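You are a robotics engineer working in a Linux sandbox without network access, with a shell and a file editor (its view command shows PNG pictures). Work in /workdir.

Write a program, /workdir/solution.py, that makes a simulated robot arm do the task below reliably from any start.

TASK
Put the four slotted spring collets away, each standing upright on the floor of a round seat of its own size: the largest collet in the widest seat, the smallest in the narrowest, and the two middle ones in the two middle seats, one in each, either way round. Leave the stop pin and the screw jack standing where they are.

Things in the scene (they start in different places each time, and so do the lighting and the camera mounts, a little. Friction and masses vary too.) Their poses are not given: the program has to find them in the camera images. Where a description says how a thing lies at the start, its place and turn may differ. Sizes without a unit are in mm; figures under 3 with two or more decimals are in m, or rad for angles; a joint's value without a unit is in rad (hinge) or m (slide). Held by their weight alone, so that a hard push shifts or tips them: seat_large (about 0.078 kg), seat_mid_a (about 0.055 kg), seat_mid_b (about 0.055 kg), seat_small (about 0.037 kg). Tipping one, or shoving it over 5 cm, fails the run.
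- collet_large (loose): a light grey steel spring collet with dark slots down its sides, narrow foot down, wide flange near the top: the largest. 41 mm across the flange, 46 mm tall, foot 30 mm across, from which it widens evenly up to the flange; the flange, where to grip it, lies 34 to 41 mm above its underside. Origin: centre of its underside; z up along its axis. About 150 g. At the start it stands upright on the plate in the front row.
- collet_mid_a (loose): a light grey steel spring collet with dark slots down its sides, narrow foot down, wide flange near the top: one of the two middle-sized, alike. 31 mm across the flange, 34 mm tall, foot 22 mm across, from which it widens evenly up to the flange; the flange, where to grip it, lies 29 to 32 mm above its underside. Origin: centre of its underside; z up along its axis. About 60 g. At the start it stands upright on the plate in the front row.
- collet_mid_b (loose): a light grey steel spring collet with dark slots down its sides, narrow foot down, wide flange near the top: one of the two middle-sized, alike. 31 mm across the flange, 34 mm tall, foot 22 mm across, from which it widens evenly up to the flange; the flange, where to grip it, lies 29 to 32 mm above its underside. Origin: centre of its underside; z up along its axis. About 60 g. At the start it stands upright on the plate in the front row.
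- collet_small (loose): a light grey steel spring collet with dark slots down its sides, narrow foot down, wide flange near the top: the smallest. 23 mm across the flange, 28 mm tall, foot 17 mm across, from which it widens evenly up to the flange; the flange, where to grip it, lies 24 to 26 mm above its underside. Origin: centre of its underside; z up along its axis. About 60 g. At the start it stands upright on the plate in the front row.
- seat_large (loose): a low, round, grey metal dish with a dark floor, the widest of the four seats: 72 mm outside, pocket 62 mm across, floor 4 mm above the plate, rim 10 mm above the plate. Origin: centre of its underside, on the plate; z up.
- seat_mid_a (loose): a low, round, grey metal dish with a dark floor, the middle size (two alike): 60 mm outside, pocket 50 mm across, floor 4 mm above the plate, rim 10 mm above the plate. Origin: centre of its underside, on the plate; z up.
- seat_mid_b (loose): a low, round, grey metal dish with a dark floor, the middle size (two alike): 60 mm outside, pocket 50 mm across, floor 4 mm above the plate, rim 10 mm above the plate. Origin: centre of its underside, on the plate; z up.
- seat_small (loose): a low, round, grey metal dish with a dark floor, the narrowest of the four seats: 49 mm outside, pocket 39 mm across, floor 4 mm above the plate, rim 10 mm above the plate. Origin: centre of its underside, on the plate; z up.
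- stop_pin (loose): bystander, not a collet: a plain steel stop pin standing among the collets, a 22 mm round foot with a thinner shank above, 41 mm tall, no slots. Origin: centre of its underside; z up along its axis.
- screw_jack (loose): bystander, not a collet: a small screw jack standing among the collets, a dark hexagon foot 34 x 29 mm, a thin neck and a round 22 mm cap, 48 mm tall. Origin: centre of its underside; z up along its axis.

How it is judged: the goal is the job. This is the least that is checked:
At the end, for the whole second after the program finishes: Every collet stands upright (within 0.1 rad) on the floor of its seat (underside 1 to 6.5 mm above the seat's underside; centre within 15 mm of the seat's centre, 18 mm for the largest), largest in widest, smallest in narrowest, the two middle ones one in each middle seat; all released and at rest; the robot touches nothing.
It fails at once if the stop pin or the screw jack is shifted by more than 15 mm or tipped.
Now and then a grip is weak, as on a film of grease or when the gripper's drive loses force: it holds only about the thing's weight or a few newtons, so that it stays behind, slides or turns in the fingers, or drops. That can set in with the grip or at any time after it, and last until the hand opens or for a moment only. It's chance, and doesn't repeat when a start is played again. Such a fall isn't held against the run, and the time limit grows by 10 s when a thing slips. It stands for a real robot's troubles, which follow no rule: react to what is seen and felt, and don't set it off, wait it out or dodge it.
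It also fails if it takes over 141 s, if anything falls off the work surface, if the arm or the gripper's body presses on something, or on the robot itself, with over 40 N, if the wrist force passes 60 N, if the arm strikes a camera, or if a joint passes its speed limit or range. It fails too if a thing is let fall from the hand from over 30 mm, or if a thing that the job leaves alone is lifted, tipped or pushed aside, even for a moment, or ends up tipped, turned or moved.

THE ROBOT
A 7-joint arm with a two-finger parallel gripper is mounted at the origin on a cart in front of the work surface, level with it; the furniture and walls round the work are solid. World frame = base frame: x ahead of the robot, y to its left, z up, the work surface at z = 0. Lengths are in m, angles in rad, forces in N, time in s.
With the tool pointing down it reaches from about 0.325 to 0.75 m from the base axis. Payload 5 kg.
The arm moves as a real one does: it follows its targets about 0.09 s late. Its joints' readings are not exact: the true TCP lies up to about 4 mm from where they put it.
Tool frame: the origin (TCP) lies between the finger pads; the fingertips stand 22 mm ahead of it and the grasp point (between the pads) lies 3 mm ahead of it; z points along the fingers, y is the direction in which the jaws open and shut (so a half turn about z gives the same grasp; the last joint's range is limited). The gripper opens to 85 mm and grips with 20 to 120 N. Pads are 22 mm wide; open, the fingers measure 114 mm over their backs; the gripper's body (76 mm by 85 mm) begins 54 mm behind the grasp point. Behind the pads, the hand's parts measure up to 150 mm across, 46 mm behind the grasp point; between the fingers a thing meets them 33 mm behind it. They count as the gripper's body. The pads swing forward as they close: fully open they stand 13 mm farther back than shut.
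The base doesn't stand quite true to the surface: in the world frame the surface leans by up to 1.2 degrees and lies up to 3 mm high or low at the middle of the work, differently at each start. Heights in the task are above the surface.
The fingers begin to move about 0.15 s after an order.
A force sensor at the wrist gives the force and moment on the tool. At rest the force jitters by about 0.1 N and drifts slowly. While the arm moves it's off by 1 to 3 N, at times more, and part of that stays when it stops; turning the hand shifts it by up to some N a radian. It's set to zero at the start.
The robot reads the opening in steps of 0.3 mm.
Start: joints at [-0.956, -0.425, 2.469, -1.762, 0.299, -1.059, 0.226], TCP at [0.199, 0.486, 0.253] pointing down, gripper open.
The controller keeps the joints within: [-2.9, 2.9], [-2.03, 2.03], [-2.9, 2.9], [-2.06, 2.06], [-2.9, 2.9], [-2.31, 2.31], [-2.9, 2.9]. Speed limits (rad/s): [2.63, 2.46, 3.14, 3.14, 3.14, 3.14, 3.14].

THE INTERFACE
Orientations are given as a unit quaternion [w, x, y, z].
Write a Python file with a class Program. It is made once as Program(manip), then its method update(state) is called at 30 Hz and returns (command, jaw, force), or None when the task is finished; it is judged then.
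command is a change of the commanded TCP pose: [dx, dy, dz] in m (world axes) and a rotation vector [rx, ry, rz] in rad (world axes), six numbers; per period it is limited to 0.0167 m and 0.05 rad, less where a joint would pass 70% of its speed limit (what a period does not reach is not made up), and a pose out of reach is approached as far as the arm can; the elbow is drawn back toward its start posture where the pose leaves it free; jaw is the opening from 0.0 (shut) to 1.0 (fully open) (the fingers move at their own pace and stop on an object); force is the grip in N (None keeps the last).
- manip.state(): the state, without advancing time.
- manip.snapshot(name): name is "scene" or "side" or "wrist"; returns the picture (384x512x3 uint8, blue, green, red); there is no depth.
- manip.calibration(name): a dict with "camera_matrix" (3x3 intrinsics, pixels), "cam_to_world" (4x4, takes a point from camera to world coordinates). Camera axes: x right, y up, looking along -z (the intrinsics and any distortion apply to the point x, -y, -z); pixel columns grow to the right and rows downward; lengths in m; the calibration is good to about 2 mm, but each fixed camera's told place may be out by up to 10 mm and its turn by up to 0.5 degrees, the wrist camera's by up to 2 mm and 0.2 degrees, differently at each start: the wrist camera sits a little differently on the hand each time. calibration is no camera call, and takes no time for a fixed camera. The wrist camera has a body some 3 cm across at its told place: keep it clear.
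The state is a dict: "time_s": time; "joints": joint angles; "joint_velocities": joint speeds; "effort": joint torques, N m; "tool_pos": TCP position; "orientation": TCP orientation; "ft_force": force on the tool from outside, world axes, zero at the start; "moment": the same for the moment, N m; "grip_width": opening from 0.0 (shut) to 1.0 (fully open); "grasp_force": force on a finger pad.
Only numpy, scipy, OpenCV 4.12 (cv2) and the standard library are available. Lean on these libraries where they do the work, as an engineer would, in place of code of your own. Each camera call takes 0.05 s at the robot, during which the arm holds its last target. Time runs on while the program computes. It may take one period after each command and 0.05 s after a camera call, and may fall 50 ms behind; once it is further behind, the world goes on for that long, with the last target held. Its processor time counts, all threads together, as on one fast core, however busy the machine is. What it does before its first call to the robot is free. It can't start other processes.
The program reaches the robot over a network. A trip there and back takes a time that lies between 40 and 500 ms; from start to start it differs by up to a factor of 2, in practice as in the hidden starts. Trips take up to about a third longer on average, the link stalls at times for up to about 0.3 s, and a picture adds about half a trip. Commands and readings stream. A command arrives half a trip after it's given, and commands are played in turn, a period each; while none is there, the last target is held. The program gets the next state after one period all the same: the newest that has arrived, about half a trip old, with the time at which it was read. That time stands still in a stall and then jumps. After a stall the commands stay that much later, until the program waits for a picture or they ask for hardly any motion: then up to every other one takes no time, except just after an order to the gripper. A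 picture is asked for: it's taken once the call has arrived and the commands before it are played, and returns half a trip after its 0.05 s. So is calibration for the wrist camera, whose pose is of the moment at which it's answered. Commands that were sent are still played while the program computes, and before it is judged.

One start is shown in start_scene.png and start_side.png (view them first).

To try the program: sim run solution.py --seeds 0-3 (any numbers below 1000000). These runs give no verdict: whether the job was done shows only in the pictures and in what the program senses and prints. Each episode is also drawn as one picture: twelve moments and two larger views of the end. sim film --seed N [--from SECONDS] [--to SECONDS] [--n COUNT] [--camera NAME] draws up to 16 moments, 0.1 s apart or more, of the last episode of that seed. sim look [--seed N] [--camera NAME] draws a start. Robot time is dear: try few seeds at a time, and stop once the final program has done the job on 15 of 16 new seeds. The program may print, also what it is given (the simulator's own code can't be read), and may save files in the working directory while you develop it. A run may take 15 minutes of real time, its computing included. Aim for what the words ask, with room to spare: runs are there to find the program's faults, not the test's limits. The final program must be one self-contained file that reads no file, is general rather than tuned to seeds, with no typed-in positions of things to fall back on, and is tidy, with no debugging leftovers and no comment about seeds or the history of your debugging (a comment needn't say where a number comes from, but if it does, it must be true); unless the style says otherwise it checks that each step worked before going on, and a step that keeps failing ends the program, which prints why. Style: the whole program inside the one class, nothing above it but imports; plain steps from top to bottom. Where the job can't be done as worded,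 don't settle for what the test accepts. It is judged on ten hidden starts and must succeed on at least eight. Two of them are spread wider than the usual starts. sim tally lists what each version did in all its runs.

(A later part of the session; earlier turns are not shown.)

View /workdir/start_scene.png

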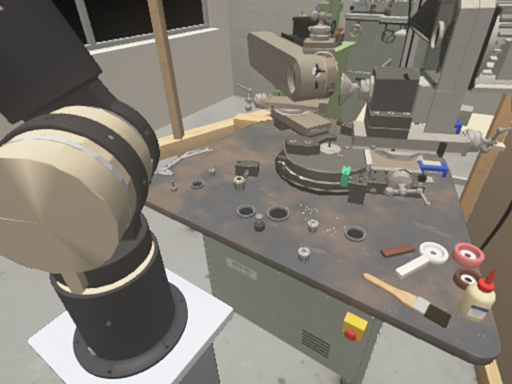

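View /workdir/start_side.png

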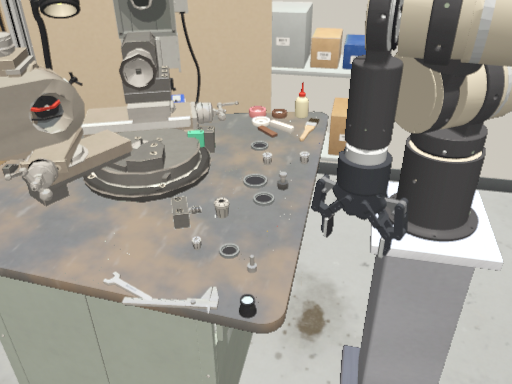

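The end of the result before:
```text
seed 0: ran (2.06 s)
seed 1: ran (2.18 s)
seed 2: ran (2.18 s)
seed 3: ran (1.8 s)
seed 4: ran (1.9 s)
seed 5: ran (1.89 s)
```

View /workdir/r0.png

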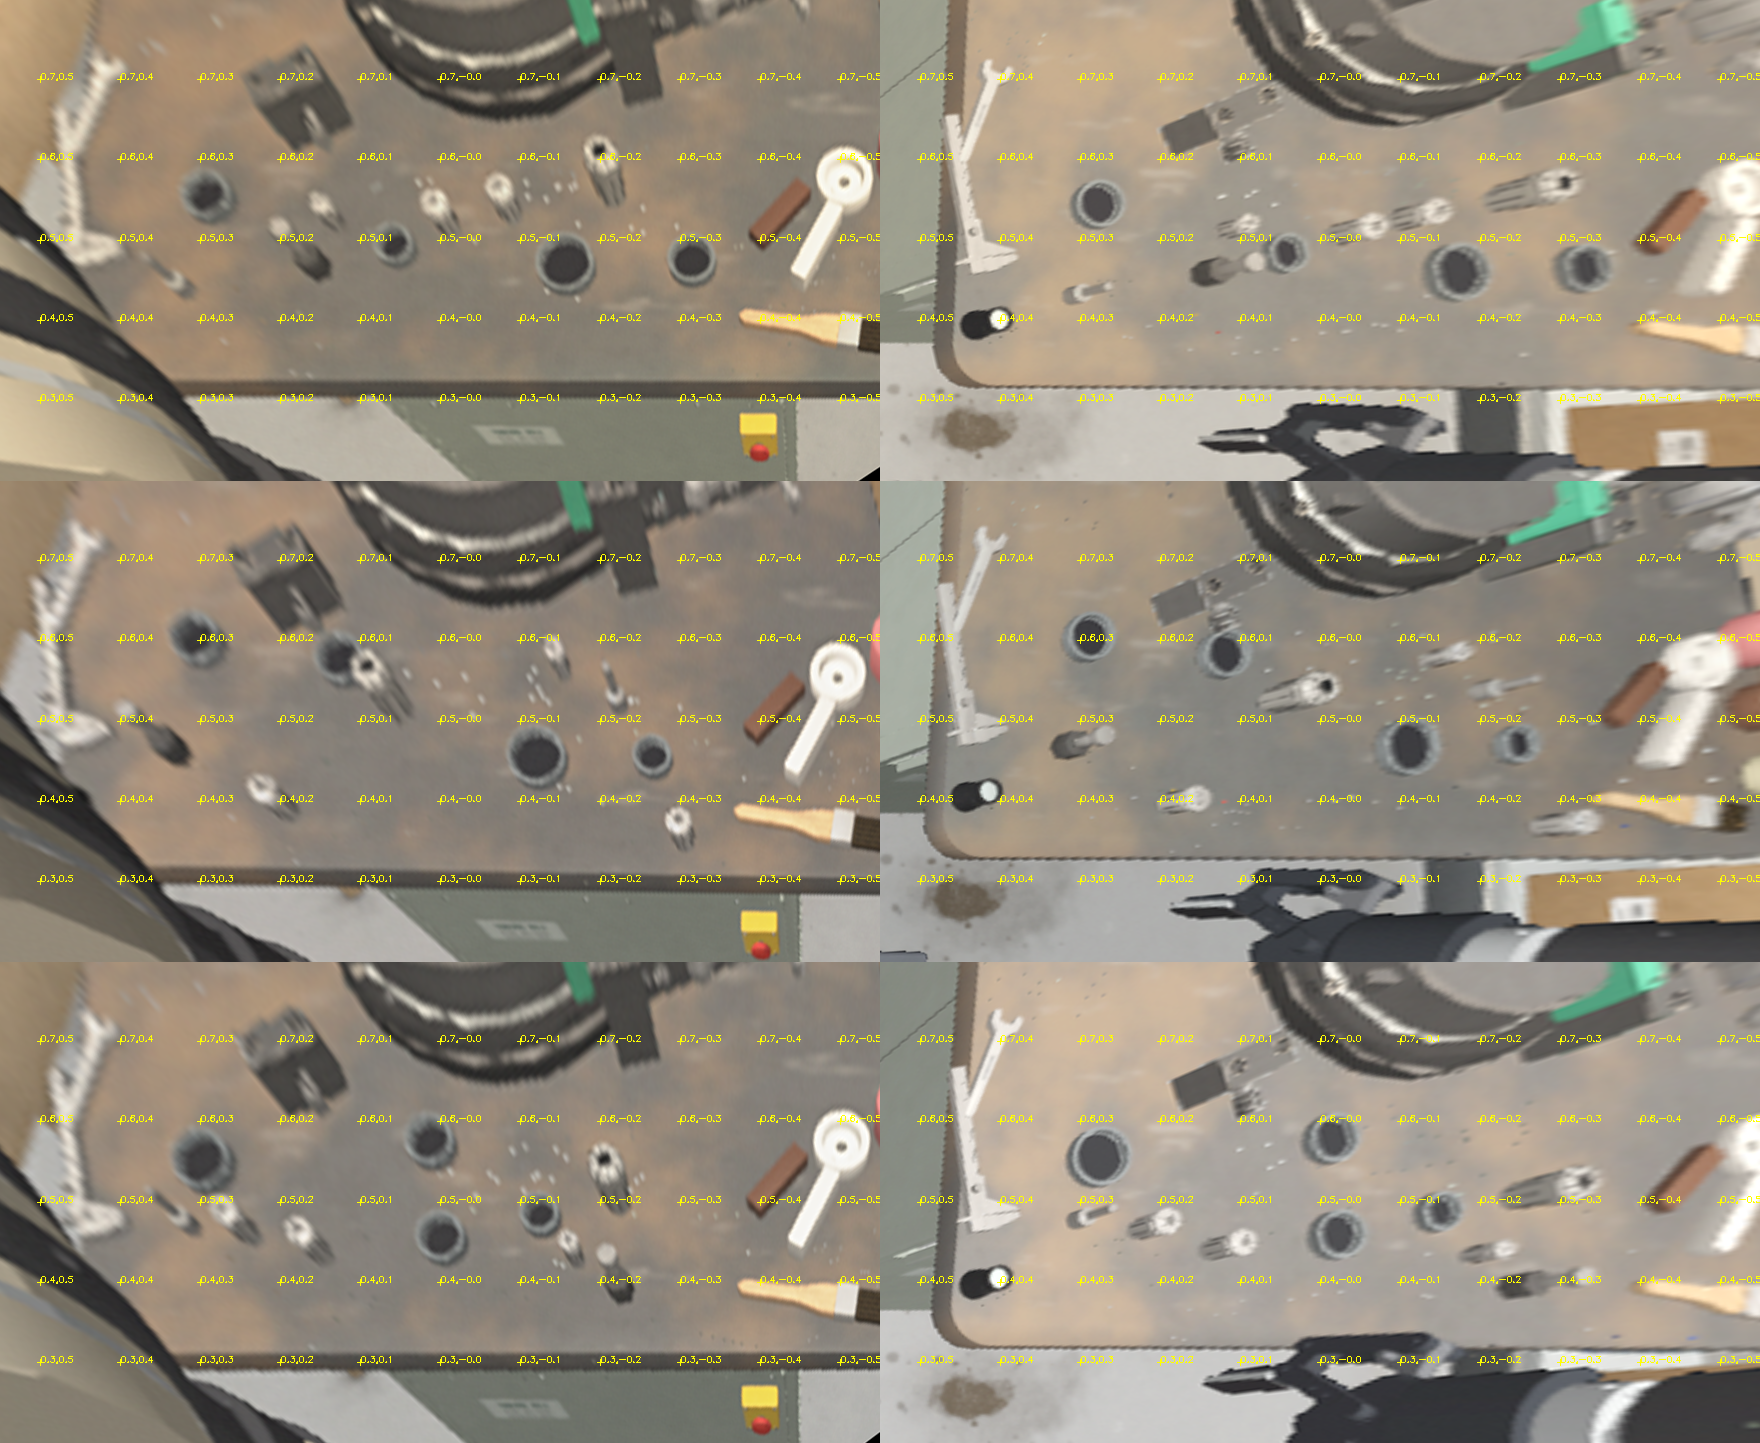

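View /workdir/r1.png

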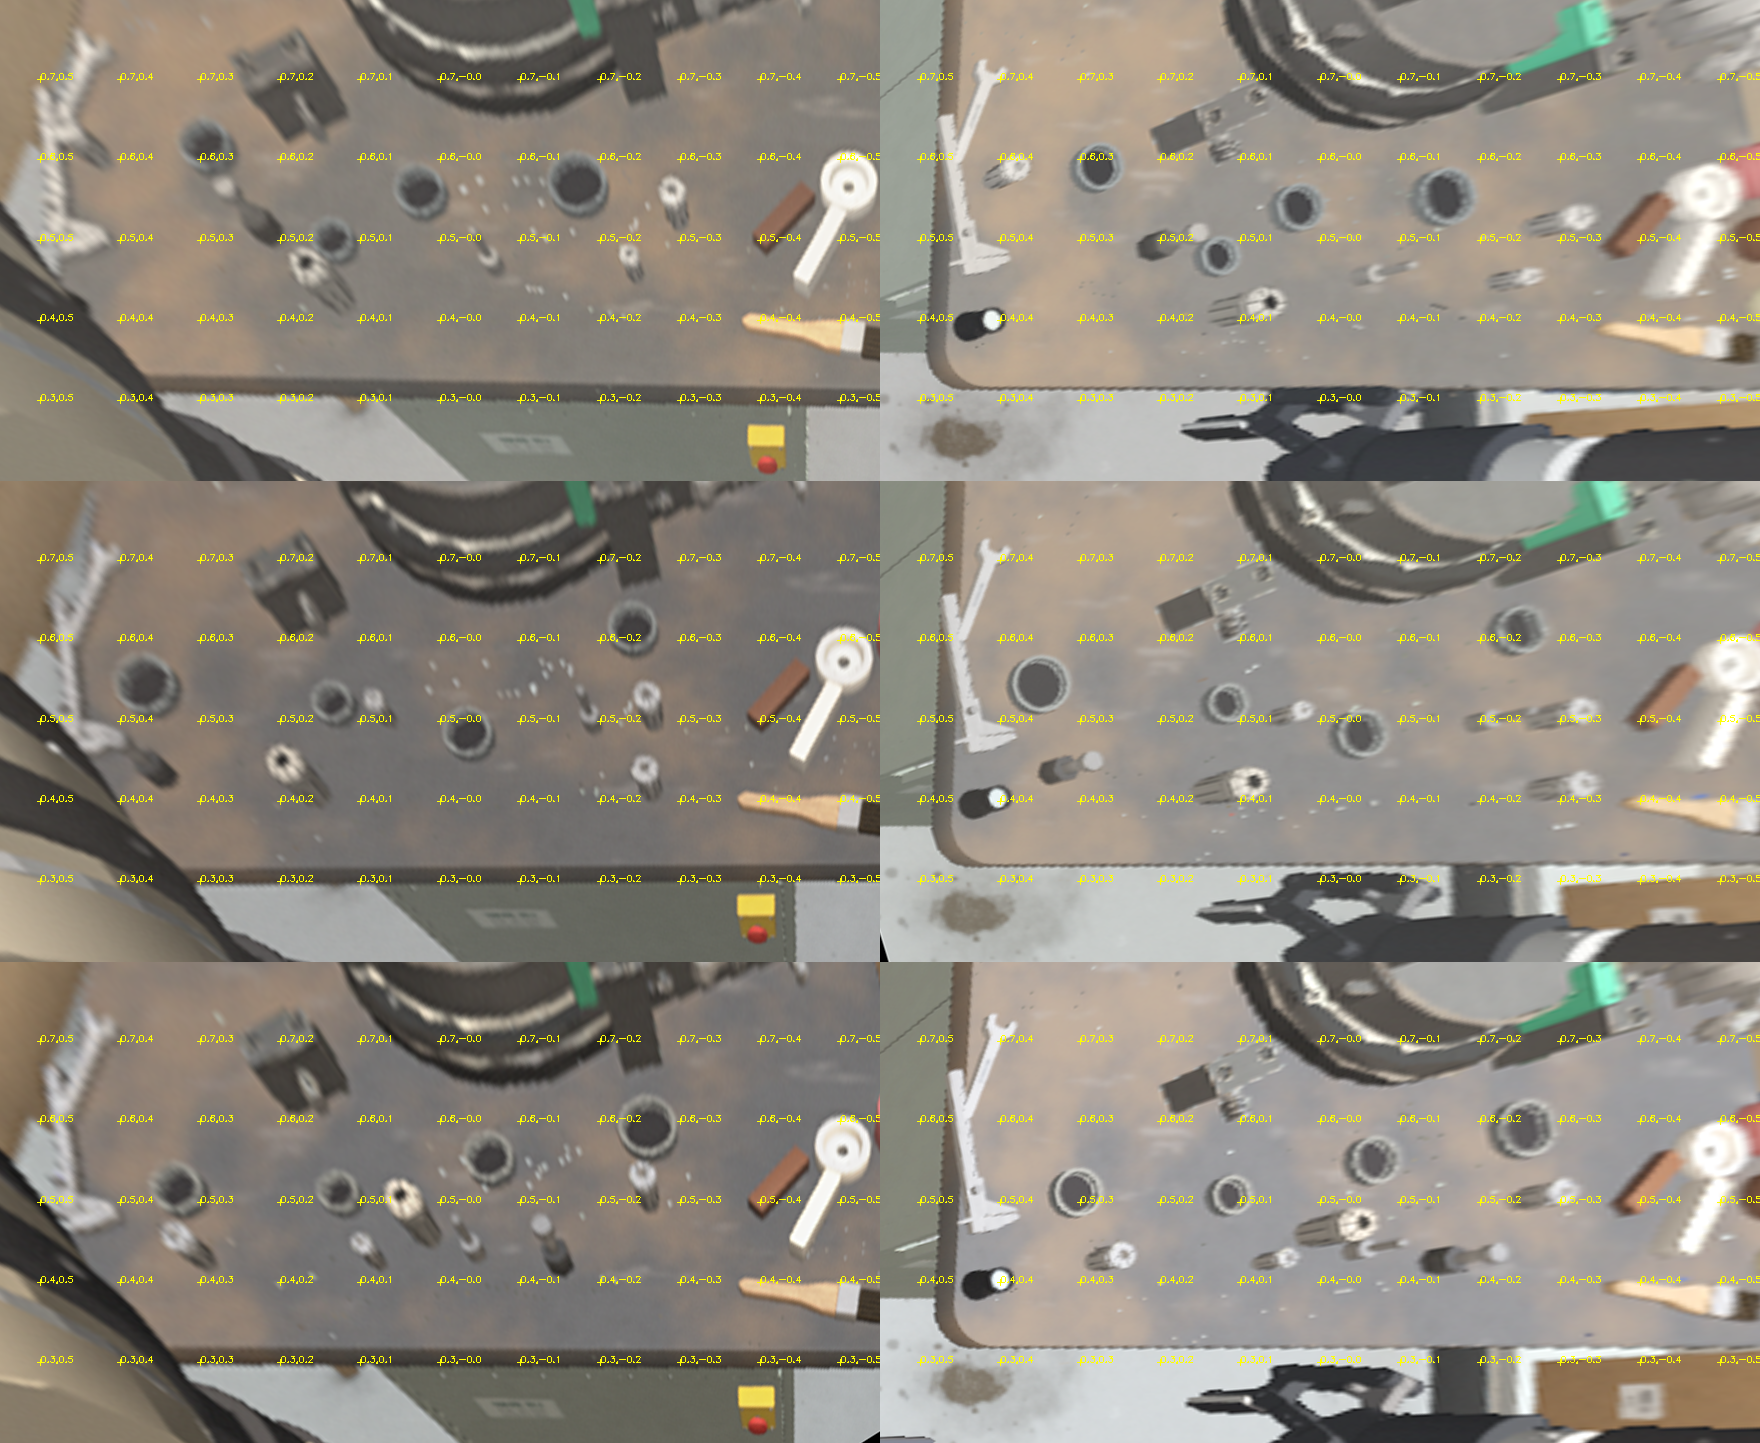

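```bash
cd /workdir; cat > probe1.py <<'E'
import numpy as np, cv2, pickle,time,glob
from scipy.spatial.transform import Rotation as Rot
class Program:
    def __init__(s, m):
        s.m=m; s.g=s.run(); s.jaw=1.0; s.log=[]
        np.set_printoptions(precision=4,suppress=True,linewidth=200)
    def update(s, st):
        s.st=st; s.log.append(st)
        c=next(s.g,None)
        return None if c is None else (c,s.jaw,40)
    def R(s): return Rot.from_quat(s.st['orientation'],scalar_first=True)
    def move(s,p,yaw,v=0.25):
        R=Rot.from_euler('z',yaw)*Rot.from_euler('x',np.pi)
        d=np.r_[np.array(p)-s.p,(R*s.r.inv()).as_rotvec()]
        n=int(30*1.57*max(np.linalg.norm(d[:3])/v,np.linalg.norm(d[3:])/1.1,0.2))+1
        for w in np.diff(0.5-0.5*np.cos(np.linspace(0,np.pi,n+1))): yield d*w
        s.p=np.array(p);s.r=R
    def run(s):
        s.p=s.st['tool_pos'].copy(); s.r=s.R()
        out=[]
        for p,yaw in [((0.48,0.33,0.22),0),((0.48,0.15,0.22),0),((0.48,-0.03,0.22),0),((0.48,-0.21,0.22),0),((0.48,-0.21,0.12),0),((0.48,-0.03,0.12),0),((0.48,0.15,0.12),0),((0.48,0.15,0.12),1.57),((0.48,0.15,0.12),-1.0)]:
            yield from s.move(p,yaw)
            for i in range(8): yield np.zeros(6)
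            im=s.m.snapshot('wrist'); st0=s.m.state(); cal=s.m.calibration('wrist'); 
            yield np.zeros(6)
            st=s.st
            R=s.R().as_matrix();T=cal['cam_to_world']
            print(round(st0['time_s'],2),round(st['time_s'],2),st['tool_pos']-p,st0['tool_pos']-p,(s.R()*s.r.inv()).as_rotvec(),st['joints'],R.T@(T[:3,3]-st['tool_pos']),Rot.from_matrix(R.T@T[:3,:3]).as_rotvec(),st['ft_force'])
            out.append((im,cal,st))
        pickle.dump((out,s.log),open('/workdir/d/scan_%d.pkl'%len(glob.glob('/workdir/d/scan_*')),'wb'))
E
sim run probe1.py --seeds 2-3
python3 -c "
import pickle,cv2,numpy as np
for k in range(2):
  o,_=pickle.load(open(f'd/scan_{k}.pkl','rb'))
  ims=[a[0] for a in o]
  cv2.imwrite(f's{k}.png',np.vstack([np.hstack(ims[i:i+3]) for i in (0,3,6)]))
"
```

View /workdir/s0.png

View /workdir/s1.png

```text
seed 2: ran (24.73 s)
  peaks (forces smoothed over 0.04 s; joint_speed as a share of its limit): {'wrist_N': 1.36, 'joint_speed': 0.28}
  printed:
    2.62 2.91 [-0.0003  0.0006 -0.0001] [-0.0005  0.0015  0.0011] [-0.0003  0.      0.0008] [-1.6492 -0.6815  2.4259 -1.5587  0.4858 -1.0862  0.6561] [ 0.0809  0.0219 -0.12  ] [2.0501 2.0491 0.329 ] [-0.271  -0.0775 -0.211 ]
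    4.75 5.05 [0.0001 0.0005 0.0002] [ 0.      0.0002 -0.0003] [ 0.0002 -0.0007  0.0007] [-1.7656 -0.4507  2.4029 -1.8845  0.3696 -0.9464  0.4659] [ 0.0809  0.022  -0.1199] [2.0499 2.0491 0.3288] [-0.2148 -0.0831  0.2176]
    6.88 7.17 [0.0002 0.0017 0.    ] [ 0.0002  0.0017 -0.    ] [-0.0005 -0.0003  0.0035] [-2.0732 -0.3643  2.4103 -1.9752  0.3048 -0.9127  0.1769] [ 0.0809  0.022  -0.1199] [2.05   2.0491 0.3289] [ 0.1349  0.0394 -0.0465]
    9.03 9.32 [0.0001 0.0004 0.0001] [0.001  0.0023 0.0006] [ 0.0001 -0.0004  0.0005] [-2.5848 -0.4703  2.5175 -1.8062  0.327  -0.9694 -0.2041] [ 0.0809  0.0218 -0.1199] [2.0504 2.0489 0.3288] [-0.2845 -0.3084 -0.1208]
    10.65 10.95 [ 0.      0.0003 -0.0003] [0.0023 0.0014 0.0032] [-0.0011  0.0009  0.0007] [-2.69   -0.6501  2.6569 -1.8723  0.4366 -0.7267 -0.2822] [ 0.0809  0.0219 -0.1199] [2.0501 2.049  0.3288] [-0.0611 -0.3369  0.2356]
    12.8 13.09 [-0.     -0.      0.0001] [-0.0001 -0.0015  0.0001] [ 0.     -0.0003 -0.0004] [-2.2262 -0.6006  2.5702 -2.0242  0.5204 -0.6618  0.0034] [ 0.0809  0.0221 -0.1199] [2.0498 2.0493 0.3289] [-0.1569  0.0188  0.0441]
    14.93 15.22 [ 0.0006 -0.0006  0.0006] [ 0.0004 -0.0007  0.0006] [ 0.0016 -0.001  -0.0025] [-1.8778 -0.6718  2.5164 -1.9362  0.5863 -0.7198  0.2894] [ 0.0809  0.022  -0.1199] [2.05   2.0491 0.3289] [-0.1652 -0.2701 -0.0259]
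    18.18 18.48 [0.0002 0.0003 0.0001] [ 0.0001  0.0003 -0.0001] [ 0.0002 -0.0003  0.0003] [-2.0252 -0.5558  2.8037 -1.9588  0.2845 -0.6723 -0.969 ] [ 0.0809  0.0219 -0.1198] [2.0501 2.0488 0.329 ] [0.1181 0.1132 0.0375]
    22.89 23.18 [0.     0.0003 0.0001] [0.0001 0.001  0.0005] [-0.0003 -0.0001  0.0001] [-1.7756 -0.9425  2.1487 -1.8802  1.01   -0.9273  0.8695] [ 0.0808  0.022  -0.1199] [2.05   2.049  0.3291] [-0.1334 -0.027   0.2704]
seed 3: ran (21.92 s)
  peaks (forces smoothed over 0.04 s; joint_speed as a share of its limit): {'wrist_N': 1.36, 'joint_speed': 0.28}
  printed:
    2.49 2.66 [-0.0003  0.0009  0.0005] [-0.0009  0.0019  0.0011] [0.0016 0.0002 0.0011] [-1.6495 -0.6798  2.4262 -1.5584  0.486  -1.0865  0.6558] [ 0.0808  0.0219 -0.1201] [2.0504 2.0491 0.3294] [ 0.1306 -0.2342 -0.4163]
    4.32 4.49 [ 0.0001  0.0002 -0.0001] [ 0.0001 -0.0001 -0.0005] [-0.0009 -0.0002  0.0007] [-1.7664 -0.452   2.4032 -1.8842  0.3698 -0.9466  0.4653] [ 0.0809  0.022  -0.1198] [2.0498 2.0489 0.3285] [-0.0993 -0.074   0.1267]
    6.15 6.32 [ 0.0002  0.0015 -0.0001] [ 0.0003  0.0015 -0.0001] [-0.0006 -0.0001  0.0034] [-2.0742 -0.3649  2.4109 -1.9749  0.3051 -0.9127  0.1765] [ 0.0809  0.022  -0.1199] [2.05   2.0491 0.3289] [-0.0982 -0.0402 -0.1655]
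    7.97 8.15 [0.0007 0.0013 0.0004] [0.0012 0.0025 0.0005] [ 0.0006 -0.001   0.0025] [-2.5835 -0.4697  2.518  -1.8057  0.327  -0.9697 -0.2043] [ 0.081   0.0217 -0.12  ] [2.0507 2.0486 0.3287] [-0.0446 -0.3676 -0.206 ]
    9.31 9.48 [0.0009 0.0006 0.0009] [0.0027 0.0014 0.0038] [ 0.0005 -0.0023  0.0008] [-2.6904 -0.6467  2.6571 -1.8717  0.4365 -0.7271 -0.2822] [ 0.0811  0.0219 -0.1206] [2.0514 2.0502 0.3282] [-0.1719 -0.5754  0.1779]
    11.14 11.31 [-0.0001 -0.0012  0.    ] [-0.0001 -0.0018  0.    ] [-0.0001 -0.     -0.0025] [-2.2289 -0.6009  2.5706 -2.0238  0.5201 -0.662   0.0034] [ 0.0809  0.0222 -0.1199] [2.0496 2.0495 0.3289] [ 0.0787 -0.0997 -0.5399]
    12.97 13.13 [ 0.0005 -0.0008  0.0005] [ 0.0004 -0.001   0.0005] [ 0.0014 -0.0006 -0.0026] [-1.8785 -0.672   2.5169 -1.9361  0.586  -0.7199  0.2894] [ 0.0809  0.022  -0.1199] [2.05   2.0491 0.3289] [-0.0635 -0.2445 -0.1641]
    15.93 16.09 [ 0.      0.0002 -0.0002] [ 0.0001  0.0001 -0.0002] [-0.0008 -0.0001  0.0007] [-2.0248 -0.5566  2.8037 -1.9591  0.2841 -0.672  -0.9688] [ 0.0809  0.022  -0.1199] [2.05  2.049 0.329] [-0.1572 -0.0843 -0.2907]
    20.32 20.49 [0.0001 0.0005 0.0003] [0.0001 0.001  0.0004] [ 0.0012 -0.      0.0001] [-1.7764 -0.9411  2.1492 -1.88    1.01   -0.9273  0.8692] [ 0.0808  0.0219 -0.1199] [2.05   2.049  0.3293] [-0.0444 -0.3257 -0.0565]
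seed 2 drawn, picture: /workdir/pics/film_9_2.png
seed 3 drawn, picture: /workdir/pics/film_9_3.png
2 run
```

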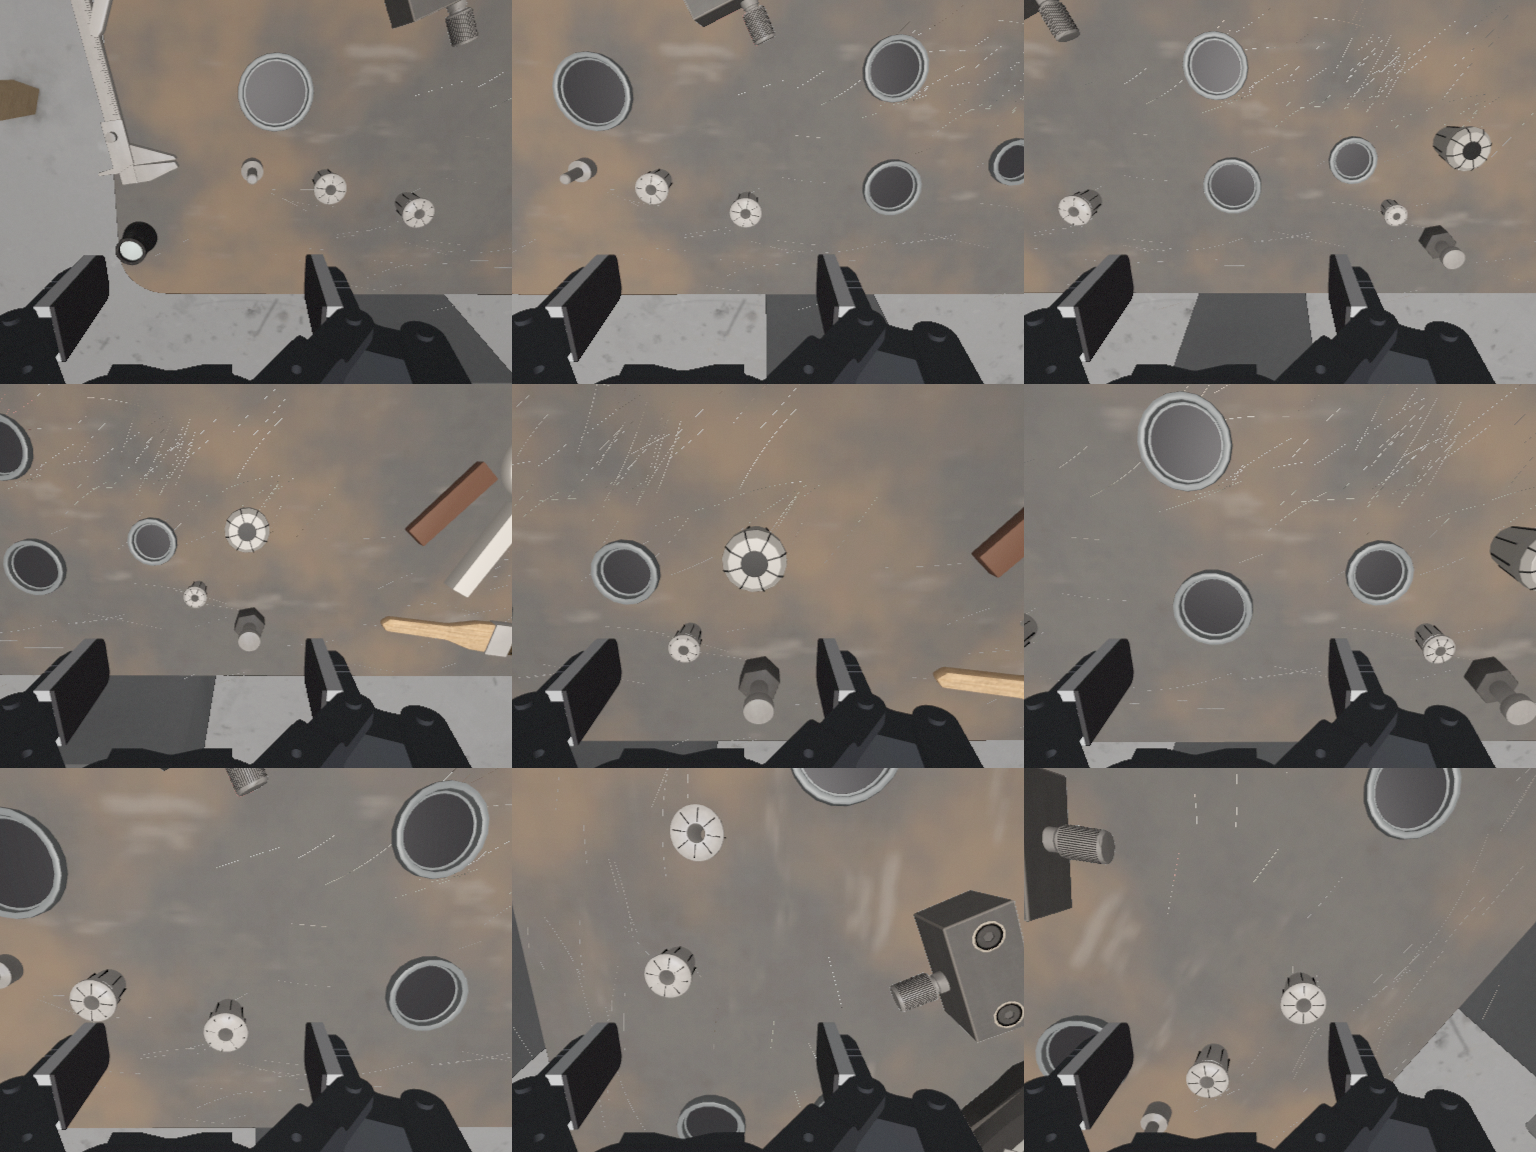

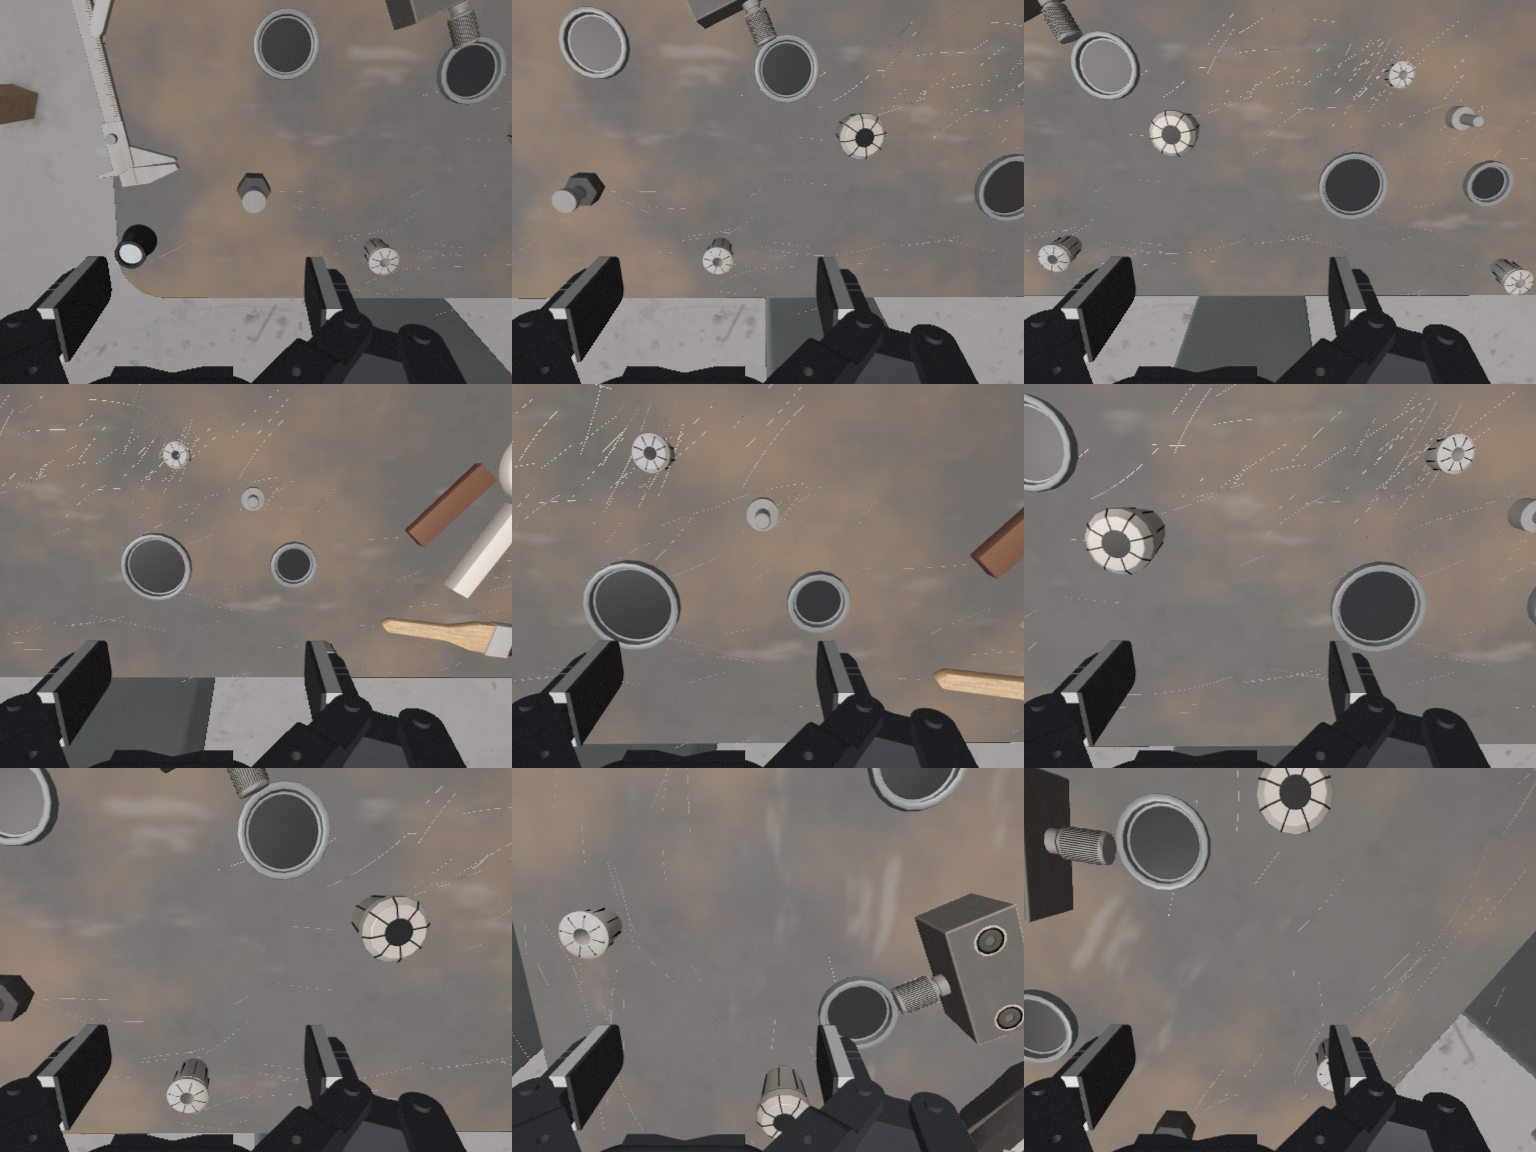

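```bash
cd /workdir; cat > kin.py <<'E'
import pickle,numpy as np
from scipy.spatial.transform import Rotation as Rot
from scipy.optimize import least_squares
np.set_printoptions(precision=4,suppress=True,linewidth=200)
_,log=pickle.load(open('d/scan_0.pkl','rb'))
log=log[::4]
Q=np.array([s['joints'] for s in log]);P=np.array([s['tool_pos'] for s in log]);R=Rot.from_quat([s['orientation'] for s in log],scalar_first=True)
import itertools
best=[]
for sg in itertools.product([1,-1],repeat=7):
    r=Rot.identity(len(Q));Rs=[]
    for i in range(7):
        r=r*Rot.from_euler('zy'[i%2],sg[i]*Q[:,i]);Rs.append(r)
    d=r.inv()*R; e=(d*d.mean().inv()).magnitude().mean()
    best.append((e,sg,d.mean().as_rotvec(),Rs))
best.sort(key=lambda a:a[0])
for b in best[:3]:
    print(b[:3]); Rs=b[3]
    A=np.concatenate([np.tile(np.eye(3),(len(Q),1,1))[:,:,2:]]+[Rs[i].as_matrix()[:,:,[0,2]] for i in (1,3)]+[Rs[5].as_matrix()[:,:,[0,2]]],2).reshape(-1,7)
    x=np.linalg.lstsq(A,P.ravel(),rcond=None)[0];print(x,np.abs(A@x-P.ravel()).max())
E
python3 kin.py
```

View /workdir/pics/film_9_3.png

```text
(np.float64(3.222806103866804e-16), (1, 1, 1, -1, 1, -1, 1), array([ 0.    ,  0.    , -3.1414]))
[-0.5695  0.3621  0.415  -0.0547  0.3581 -0.2576 -0.3949] 0.10986844454105088
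(np.float64(0.0034846740998052163), (1, -1, 1, 1, 1, 1, 1), array([ 0.0017,  0.    , -3.1414]))
[ 0.1717  0.3285 -0.7269  0.3139  0.0649 -0.6623 -0.6128] 0.09893567651812937
(np.float64(0.3099627323720454), (1, 1, -1, -1, -1, -1, 1), array([ 0.0002,  0.0004, -1.3904]))
[-3.5701 -0.7423 -0.1737 -0.1467 -0.0512  0.5103 -4.1583] 0.20331863218173546
```

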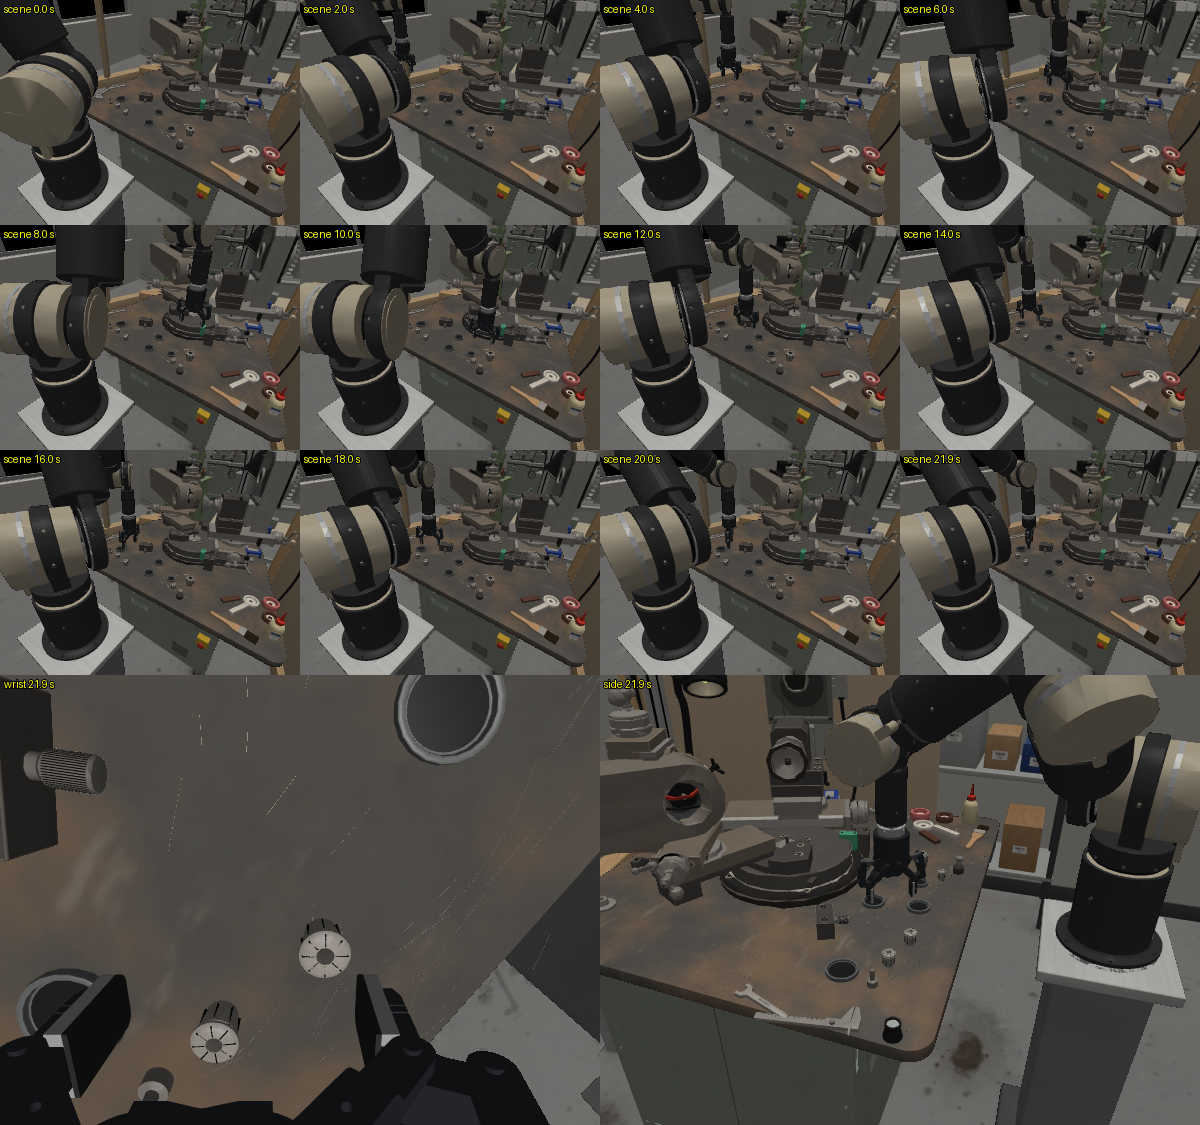

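```bash
cd /workdir; cat >> kin.py <<'E'
Rs=best[0][3]
A=np.concatenate([np.tile(np.eye(3),(len(Q),1,1))]+[Rs[i].as_matrix() for i in range(7)],2).reshape(-1,24)
x=np.linalg.lstsq(A,P.ravel(),rcond=1e-9)[0];print(x.reshape(8,3),np.abs(A@x-P.ravel()).max())
E
python3 kin.py | tail -9
```

```text
[-3.5701 -0.7423 -0.1737 -0.1467 -0.0512  0.5103 -4.1583] 0.20331863218173546
[[ 0.     -0.      0.1813]
 [-0.      0.0553  0.1813]
 [ 0.      0.0552  0.2106]
 [ 0.     -0.0478  0.2106]
 [ 0.     -0.0478  0.1701]
 [-0.     -0.0346  0.1701]
 [-0.     -0.0346  0.1755]
 [ 0.      0.      0.1755]] 5.412337245047638e-16
```

```bash
cd /workdir; python3 - <<'E'
s=open('probe1.py').read()
a=s.index("        for p,yaw in [");b=s.index("\n",a)
s=s[:a]+"        for p,yaw,s.jaw in [((0.50,0.34,0.25),0,1),((0.50,0.14,0.25),0,1),((0.50,-0.06,0.25),0,1),((0.50,-0.26,0.25),0,1),((0.35,-0.30,0.09),-0.7,0.7),((0.35,-0.30,0.09),0.7,0.5),((0.40,0.0,0.09),0,0.3),((0.37,0.1,0.09),0,0.0),((0.6,0.0,0.25),0,1),((0.6,0.25,0.25),0,1),((0.6,-0.25,0.25),0,1)]:"+s[b:]
s=s.replace("st0['tool_pos']-p,","").replace(",R.T@(T[:3,3]-st['tool_pos']),Rot.from_matrix(R.T@T[:3,:3]).as_rotvec()",",st['grip_width']")
s=s.replace("pickle.dump((out,s.log),open('/workdir/d/scan_%d.pkl'%len(glob.glob('/workdir/d/scan_*')),'wb'))","pickle.dump((out,s.log),open('/workdir/d/scanB.pkl','wb'))")
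open('probe2.py','w').write(s)
E
sim run probe2.py --seeds 5
python3 -c "
import pickle,cv2,numpy as np
o,_=pickle.load(open(f'd/scanB.pkl','rb'))
ims=[a[0] for a in o]+[o[0][0]*0]
cv2.imwrite(f's0.png',np.vstack([np.hstack(ims[i:i+3]) for i in (0,3,6,9)]))
"
```

View /workdir/s0.png

```text
seed 5: ran (28.57 s)
  peaks (forces smoothed over 0.04 s; joint_speed as a share of its limit): {'wrist_N': 11.8, 'joint_speed': 0.8}
  printed:
    2.62 2.82 [-0.0003  0.0007  0.0003] [0.001  0.0002 0.0009] [-1.698  -0.6948  2.4293 -1.4243  0.4677 -1.1943  0.6735] 0.9982435597189696 [ 0.5141 -0.3837  0.243 ]
    4.72 4.92 [-0.      0.0004 -0.0002] [-0.0007  0.0001  0.0008] [-1.8246 -0.4343  2.4134 -1.7878  0.329  -1.0452  0.4661] 0.9982435597189696 [ 0.2745 -0.0319 -0.1463]
    6.76 6.96 [0.0002 0.0008 0.    ] [-0.0002 -0.0002  0.0017] [-2.1836 -0.3666  2.4314 -1.853   0.2771 -1.0226  0.1325] 0.9982435597189696 [ 0.4246 -0.1838 -0.0425]
    8.81 9.01 [0.0006 0.001  0.0002] [ 0.0004 -0.0006  0.0018] [-2.735  -0.5302  2.5371 -1.6079  0.3279 -1.106  -0.284 ] 0.9982435597189696 [ 0.2373 -0.2284 -0.1214]
    11.01 11.2 [0.0007 0.0006 0.0008] [ 0.0016 -0.0031  0.    ] [-2.8044 -0.7531  2.4221 -2.0601  0.8479 -0.6481 -0.2654] 0.7005854800936768 [ 0.5753 -0.2144 -0.0772]
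    13.78 13.97 [0.0001 0.     0.    ] [ 0.0001 -0.0002 -0.0001] [-2.8094 -0.746   2.4373 -2.062   0.8283 -0.6392 -1.6443] 0.5009367681498829 [ 0.1951 -0.1113 -0.1904]
    16.48 16.68 [-0.0012 -0.0578  0.0089] [0.0147 0.0146 0.0797] [-2.4346 -2.0272  1.0868 -2.0634  1.796  -2.2042 -1.2529] 0.30128805620608895 [ 0.2749 -0.3134 -0.247 ]
    17.93 18.12 [ 0.0197 -0.0587  0.0198] [0.0166 0.034  0.0796] [-2.2192 -2.0273  1.035  -2.0634  1.765  -2.2623 -1.0338] 0.0 [ 0.4348 -0.3214  0.0047]
    20.59 20.79 [ 0.0197 -0.0593  0.0199] [0.014  0.0341 0.08  ] [-2.4266 -1.1757  1.7263 -1.1547  1.146  -1.6324 -0.4941] 0.9982435597189696 [ 0.1849 -0.3246 -0.568 ]
    22.97 23.17 [ 0.0198 -0.059   0.0196] [0.0158 0.0345 0.08  ] [-2.0833 -0.9401  2.1929 -1.1012  0.7486 -1.4482  0.1518] 0.9982435597189696 [-0.0227 -0.2729 -0.2437]
    26.9 27.1 [ 0.0122 -0.0473  0.0149] [0.0066 0.033  0.0828] [-2.8976 -1.0836  2.0868 -0.9062  0.8667 -1.5478 -0.5942] 0.9982435597189696 [ 0.4033 -0.5721  0.2283]
seed 5 drawn, picture: /workdir/pics/film_10_5.png
1 run
```

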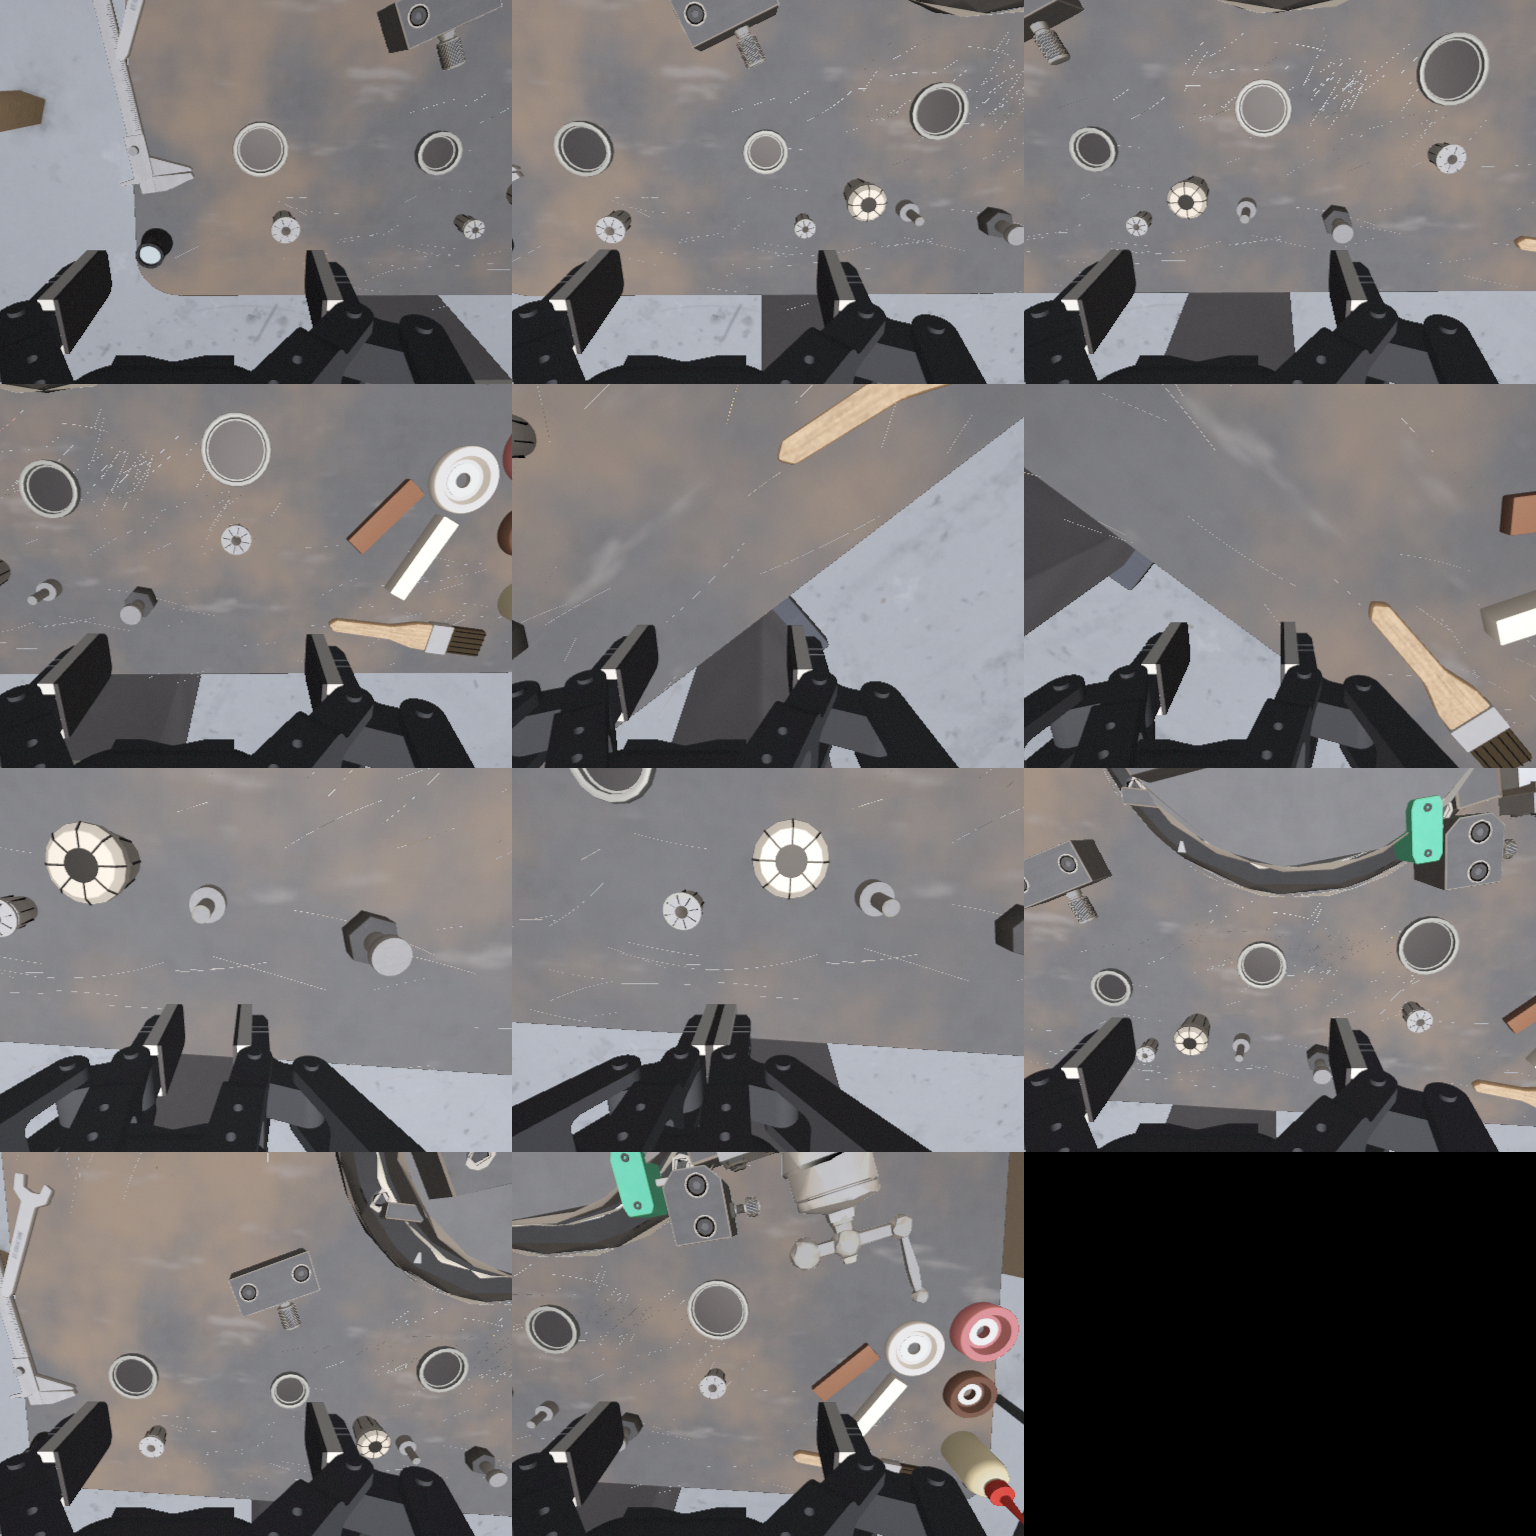

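```bash
cd /workdir; cat > kin2.py <<'E'
import numpy as np,pickle
from scipy.spatial.transform import Rotation as Rot
from scipy.optimize import minimize
np.set_printoptions(precision=3,suppress=True,linewidth=200)
sg=(1,1,1,-1,1,-1,1)
off=np.array([[0,.1105,.3626],[0,0,.4212],[0,-.0956,0],[0,0,.3402],[0,-.0692,0],[0,0,.351],[0,0,0]])
def fk(q):
    R=np.eye(3);p=np.zeros(3)
    for i in range(7):
        a=sg[i]*q[i];c,s=np.cos(a),np.sin(a)
        R=R@(np.array([[c,-s,0],[s,c,0],[0,0,1]]) if i%2==0 else np.array([[c,0,s],[0,1,0],[-s,0,c]]))
        p=p+R@off[i]
    return p,R@np.diag([-1,-1,1])
q0=np.array([-0.956,-0.425,2.469,-1.762,0.299,-1.059,0.226])
lim=np.array([2.9,2.03,2.9,2.06,2.9,2.31,2.9])
def ik(p,R,qi=q0):
    def c(q):
        a,b=fk(q);return np.r_[a-p,Rot.from_matrix(b@R.T).as_rotvec()]
    r=minimize(lambda q:((q-q0)**2).sum(),qi,constraints={'type':'eq','fun':c},bounds=list(zip(-lim,lim)),method='SLSQP')
    return r.x,np.abs(c(r.x)).max()
def ori(yaw,tilt=0): return (Rot.from_euler('z',yaw)*Rot.from_euler('y',tilt)*Rot.from_euler('x',np.pi)).as_matrix()
if __name__=='__main__':
  print(fk(q0))
  for az in (0.5,0,-0.6):
   for yaw in (-1,0,1):
    q=q0
    for r in (.5,.48,.47,.46,.45,.44,.43,.42):
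        q,e=ik(np.array([r*np.cos(az),r*np.sin(az),.03]),ori(az+yaw),q);print(az,yaw,r,q,round(e,4))
E
python3 kin2.py | awk 'NR<3 || $2==0 || $3==0.47'
cat > tri.py <<'E'
import pickle,numpy as np
o,_=pickle.load(open('d/scanB.pkl','rb'))
def ray(i,u,v):
    u-=512*(i%3);v-=384*(i//3)
    K=o[i][1]['camera_matrix'];T=o[i][1]['cam_to_world']
    d=T[:3,:3]@np.array([(u-K[0,2])/K[0,0],-(v-K[1,2])/K[1,1],-1]);return T[:3,3],d/np.linalg.norm(d)
def tri(*a):
    A=0;b=0
    for x in a:
        p,d=ray(*x);M=np.eye(3)-np.outer(d,d);A=A+M;b=b+M@p
    return np.linalg.solve(A,b).round(3)
print('block screw L',tri((0,418,15),(1,694,15),(9,248,1292)))
print('block screw R',tri((8,1067,862),(9,301,1273)))
print('knob tip',tri((0,453,64),(1,753,61),(9,291,1324),(2,1058,57)))
print('block2 screw',tri((8,1479,871),(10,705,1226)))
print('green',tri((8,1428,853),(10,637,1205)))
E
python3 tri.py
```

```text
(array([0.199, 0.486, 0.253]), array([[ 0.379,  0.925,  0.   ],
       [ 0.925, -0.379, -0.   ],
0.5 -1 0.47 [-1.689 -0.899  2.528 -2.007  0.994 -0.568  0.626] 0.0
0.5 0 0.5 [-1.824 -0.807  2.76  -1.948  0.596 -0.499  0.01 ] 0.0
0.5 0 0.48 [-1.805 -0.778  2.776 -2.017  0.608 -0.454  0.011] 0.0
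0.5 0 0.47 [-1.795 -0.763  2.785 -2.051  0.615 -0.432  0.013] 0.0
0.5 0 0.46 [-1.731 -0.808  2.67  -2.06   0.819 -0.466 -0.19 ] 0.0
0.5 0 0.45 [-1.643 -0.929  2.458 -2.06   1.133 -0.592 -0.512] 0.0
0.5 0 0.44 [-1.546 -1.591  1.804 -2.06   1.7   -1.376 -0.979] 0.0
0.5 0 0.43 [-1.641 -2.03   1.393 -2.06   1.909 -1.93  -0.969] 0.011
0.5 0 0.42 [-1.641 -2.03   1.393 -2.06   1.909 -1.93  -0.969] 0.011
0.5 1 0.47 [-1.817 -0.745  2.829 -2.06   0.542 -0.416 -0.912] 0.0
0 -1 0.47 [-1.564 -2.03   0.869 -2.06   1.986 -2.218 -0.628] 1.5435
0 0 0.5 [-1.488 -2.03   0.964 -2.06   2.058 -2.137 -1.374] 1.3529
0 0 0.48 [-1.488 -2.03   0.964 -2.06   2.058 -2.137 -1.374] 1.3529
0 0 0.47 [-1.488 -2.03   0.964 -2.06   2.058 -2.137 -1.374] 1.3529
0 0 0.46 [-1.488 -2.03   0.964 -2.06   2.058 -2.137 -1.374] 1.3529
0 0 0.45 [-1.488 -2.03   0.964 -2.06   2.058 -2.137 -1.374] 1.3529
0 0 0.44 [-1.488 -2.03   0.964 -2.06   2.058 -2.137 -1.374] 1.3529
0 0 0.43 [-1.488 -2.03   0.964 -2.06   2.058 -2.137 -1.374] 1.3529
0 0 0.42 [-1.488 -2.03   0.964 -2.06   2.058 -2.137 -1.374] 1.3529
0 1 0.47 [-1.628 -2.03   0.977 -2.06   1.896 -2.285 -1.666] 0.416
-0.6 -1 0.47 [ 1.309 -1.784 -1.857 -2.06   2.9   -1.057 -2.432] 1.5211
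-0.6 0 0.5 [ 1.309 -1.784 -1.857 -2.06   2.9   -1.057 -2.565] 1.7872
-0.6 0 0.48 [ 1.309 -1.784 -1.857 -2.06   2.9   -1.057 -2.565] 1.7872
-0.6 0 0.47 [ 1.309 -1.784 -1.857 -2.06   2.9   -1.057 -2.565] 1.7872
-0.6 0 0.46 [ 1.309 -1.784 -1.857 -2.06   2.9   -1.057 -2.565] 1.7872
-0.6 0 0.45 [ 1.309 -1.784 -1.857 -2.06   2.9   -1.057 -2.565] 1.7872
-0.6 0 0.44 [ 1.309 -1.784 -1.857 -2.06   2.9   -1.057 -2.565] 1.7872
-0.6 0 0.43 [ 1.309 -1.784 -1.857 -2.06   2.9   -1.057 -2.565] 1.7872
-0.6 0 0.42 [ 1.309 -1.784 -1.857 -2.06   2.9   -1.057 -2.565] 1.7872
-0.6 1 0.47 [-1.413 -1.907  0.858 -2.06   1.722 -2.31  -1.329] 0.8262
block screw L [0.633 0.181 0.047]
block screw R [0.661 0.132 0.053]
knob tip [0.597 0.132 0.023]
block2 screw [ 0.687 -0.256  0.065]
green [ 0.7   -0.201  0.077]
```

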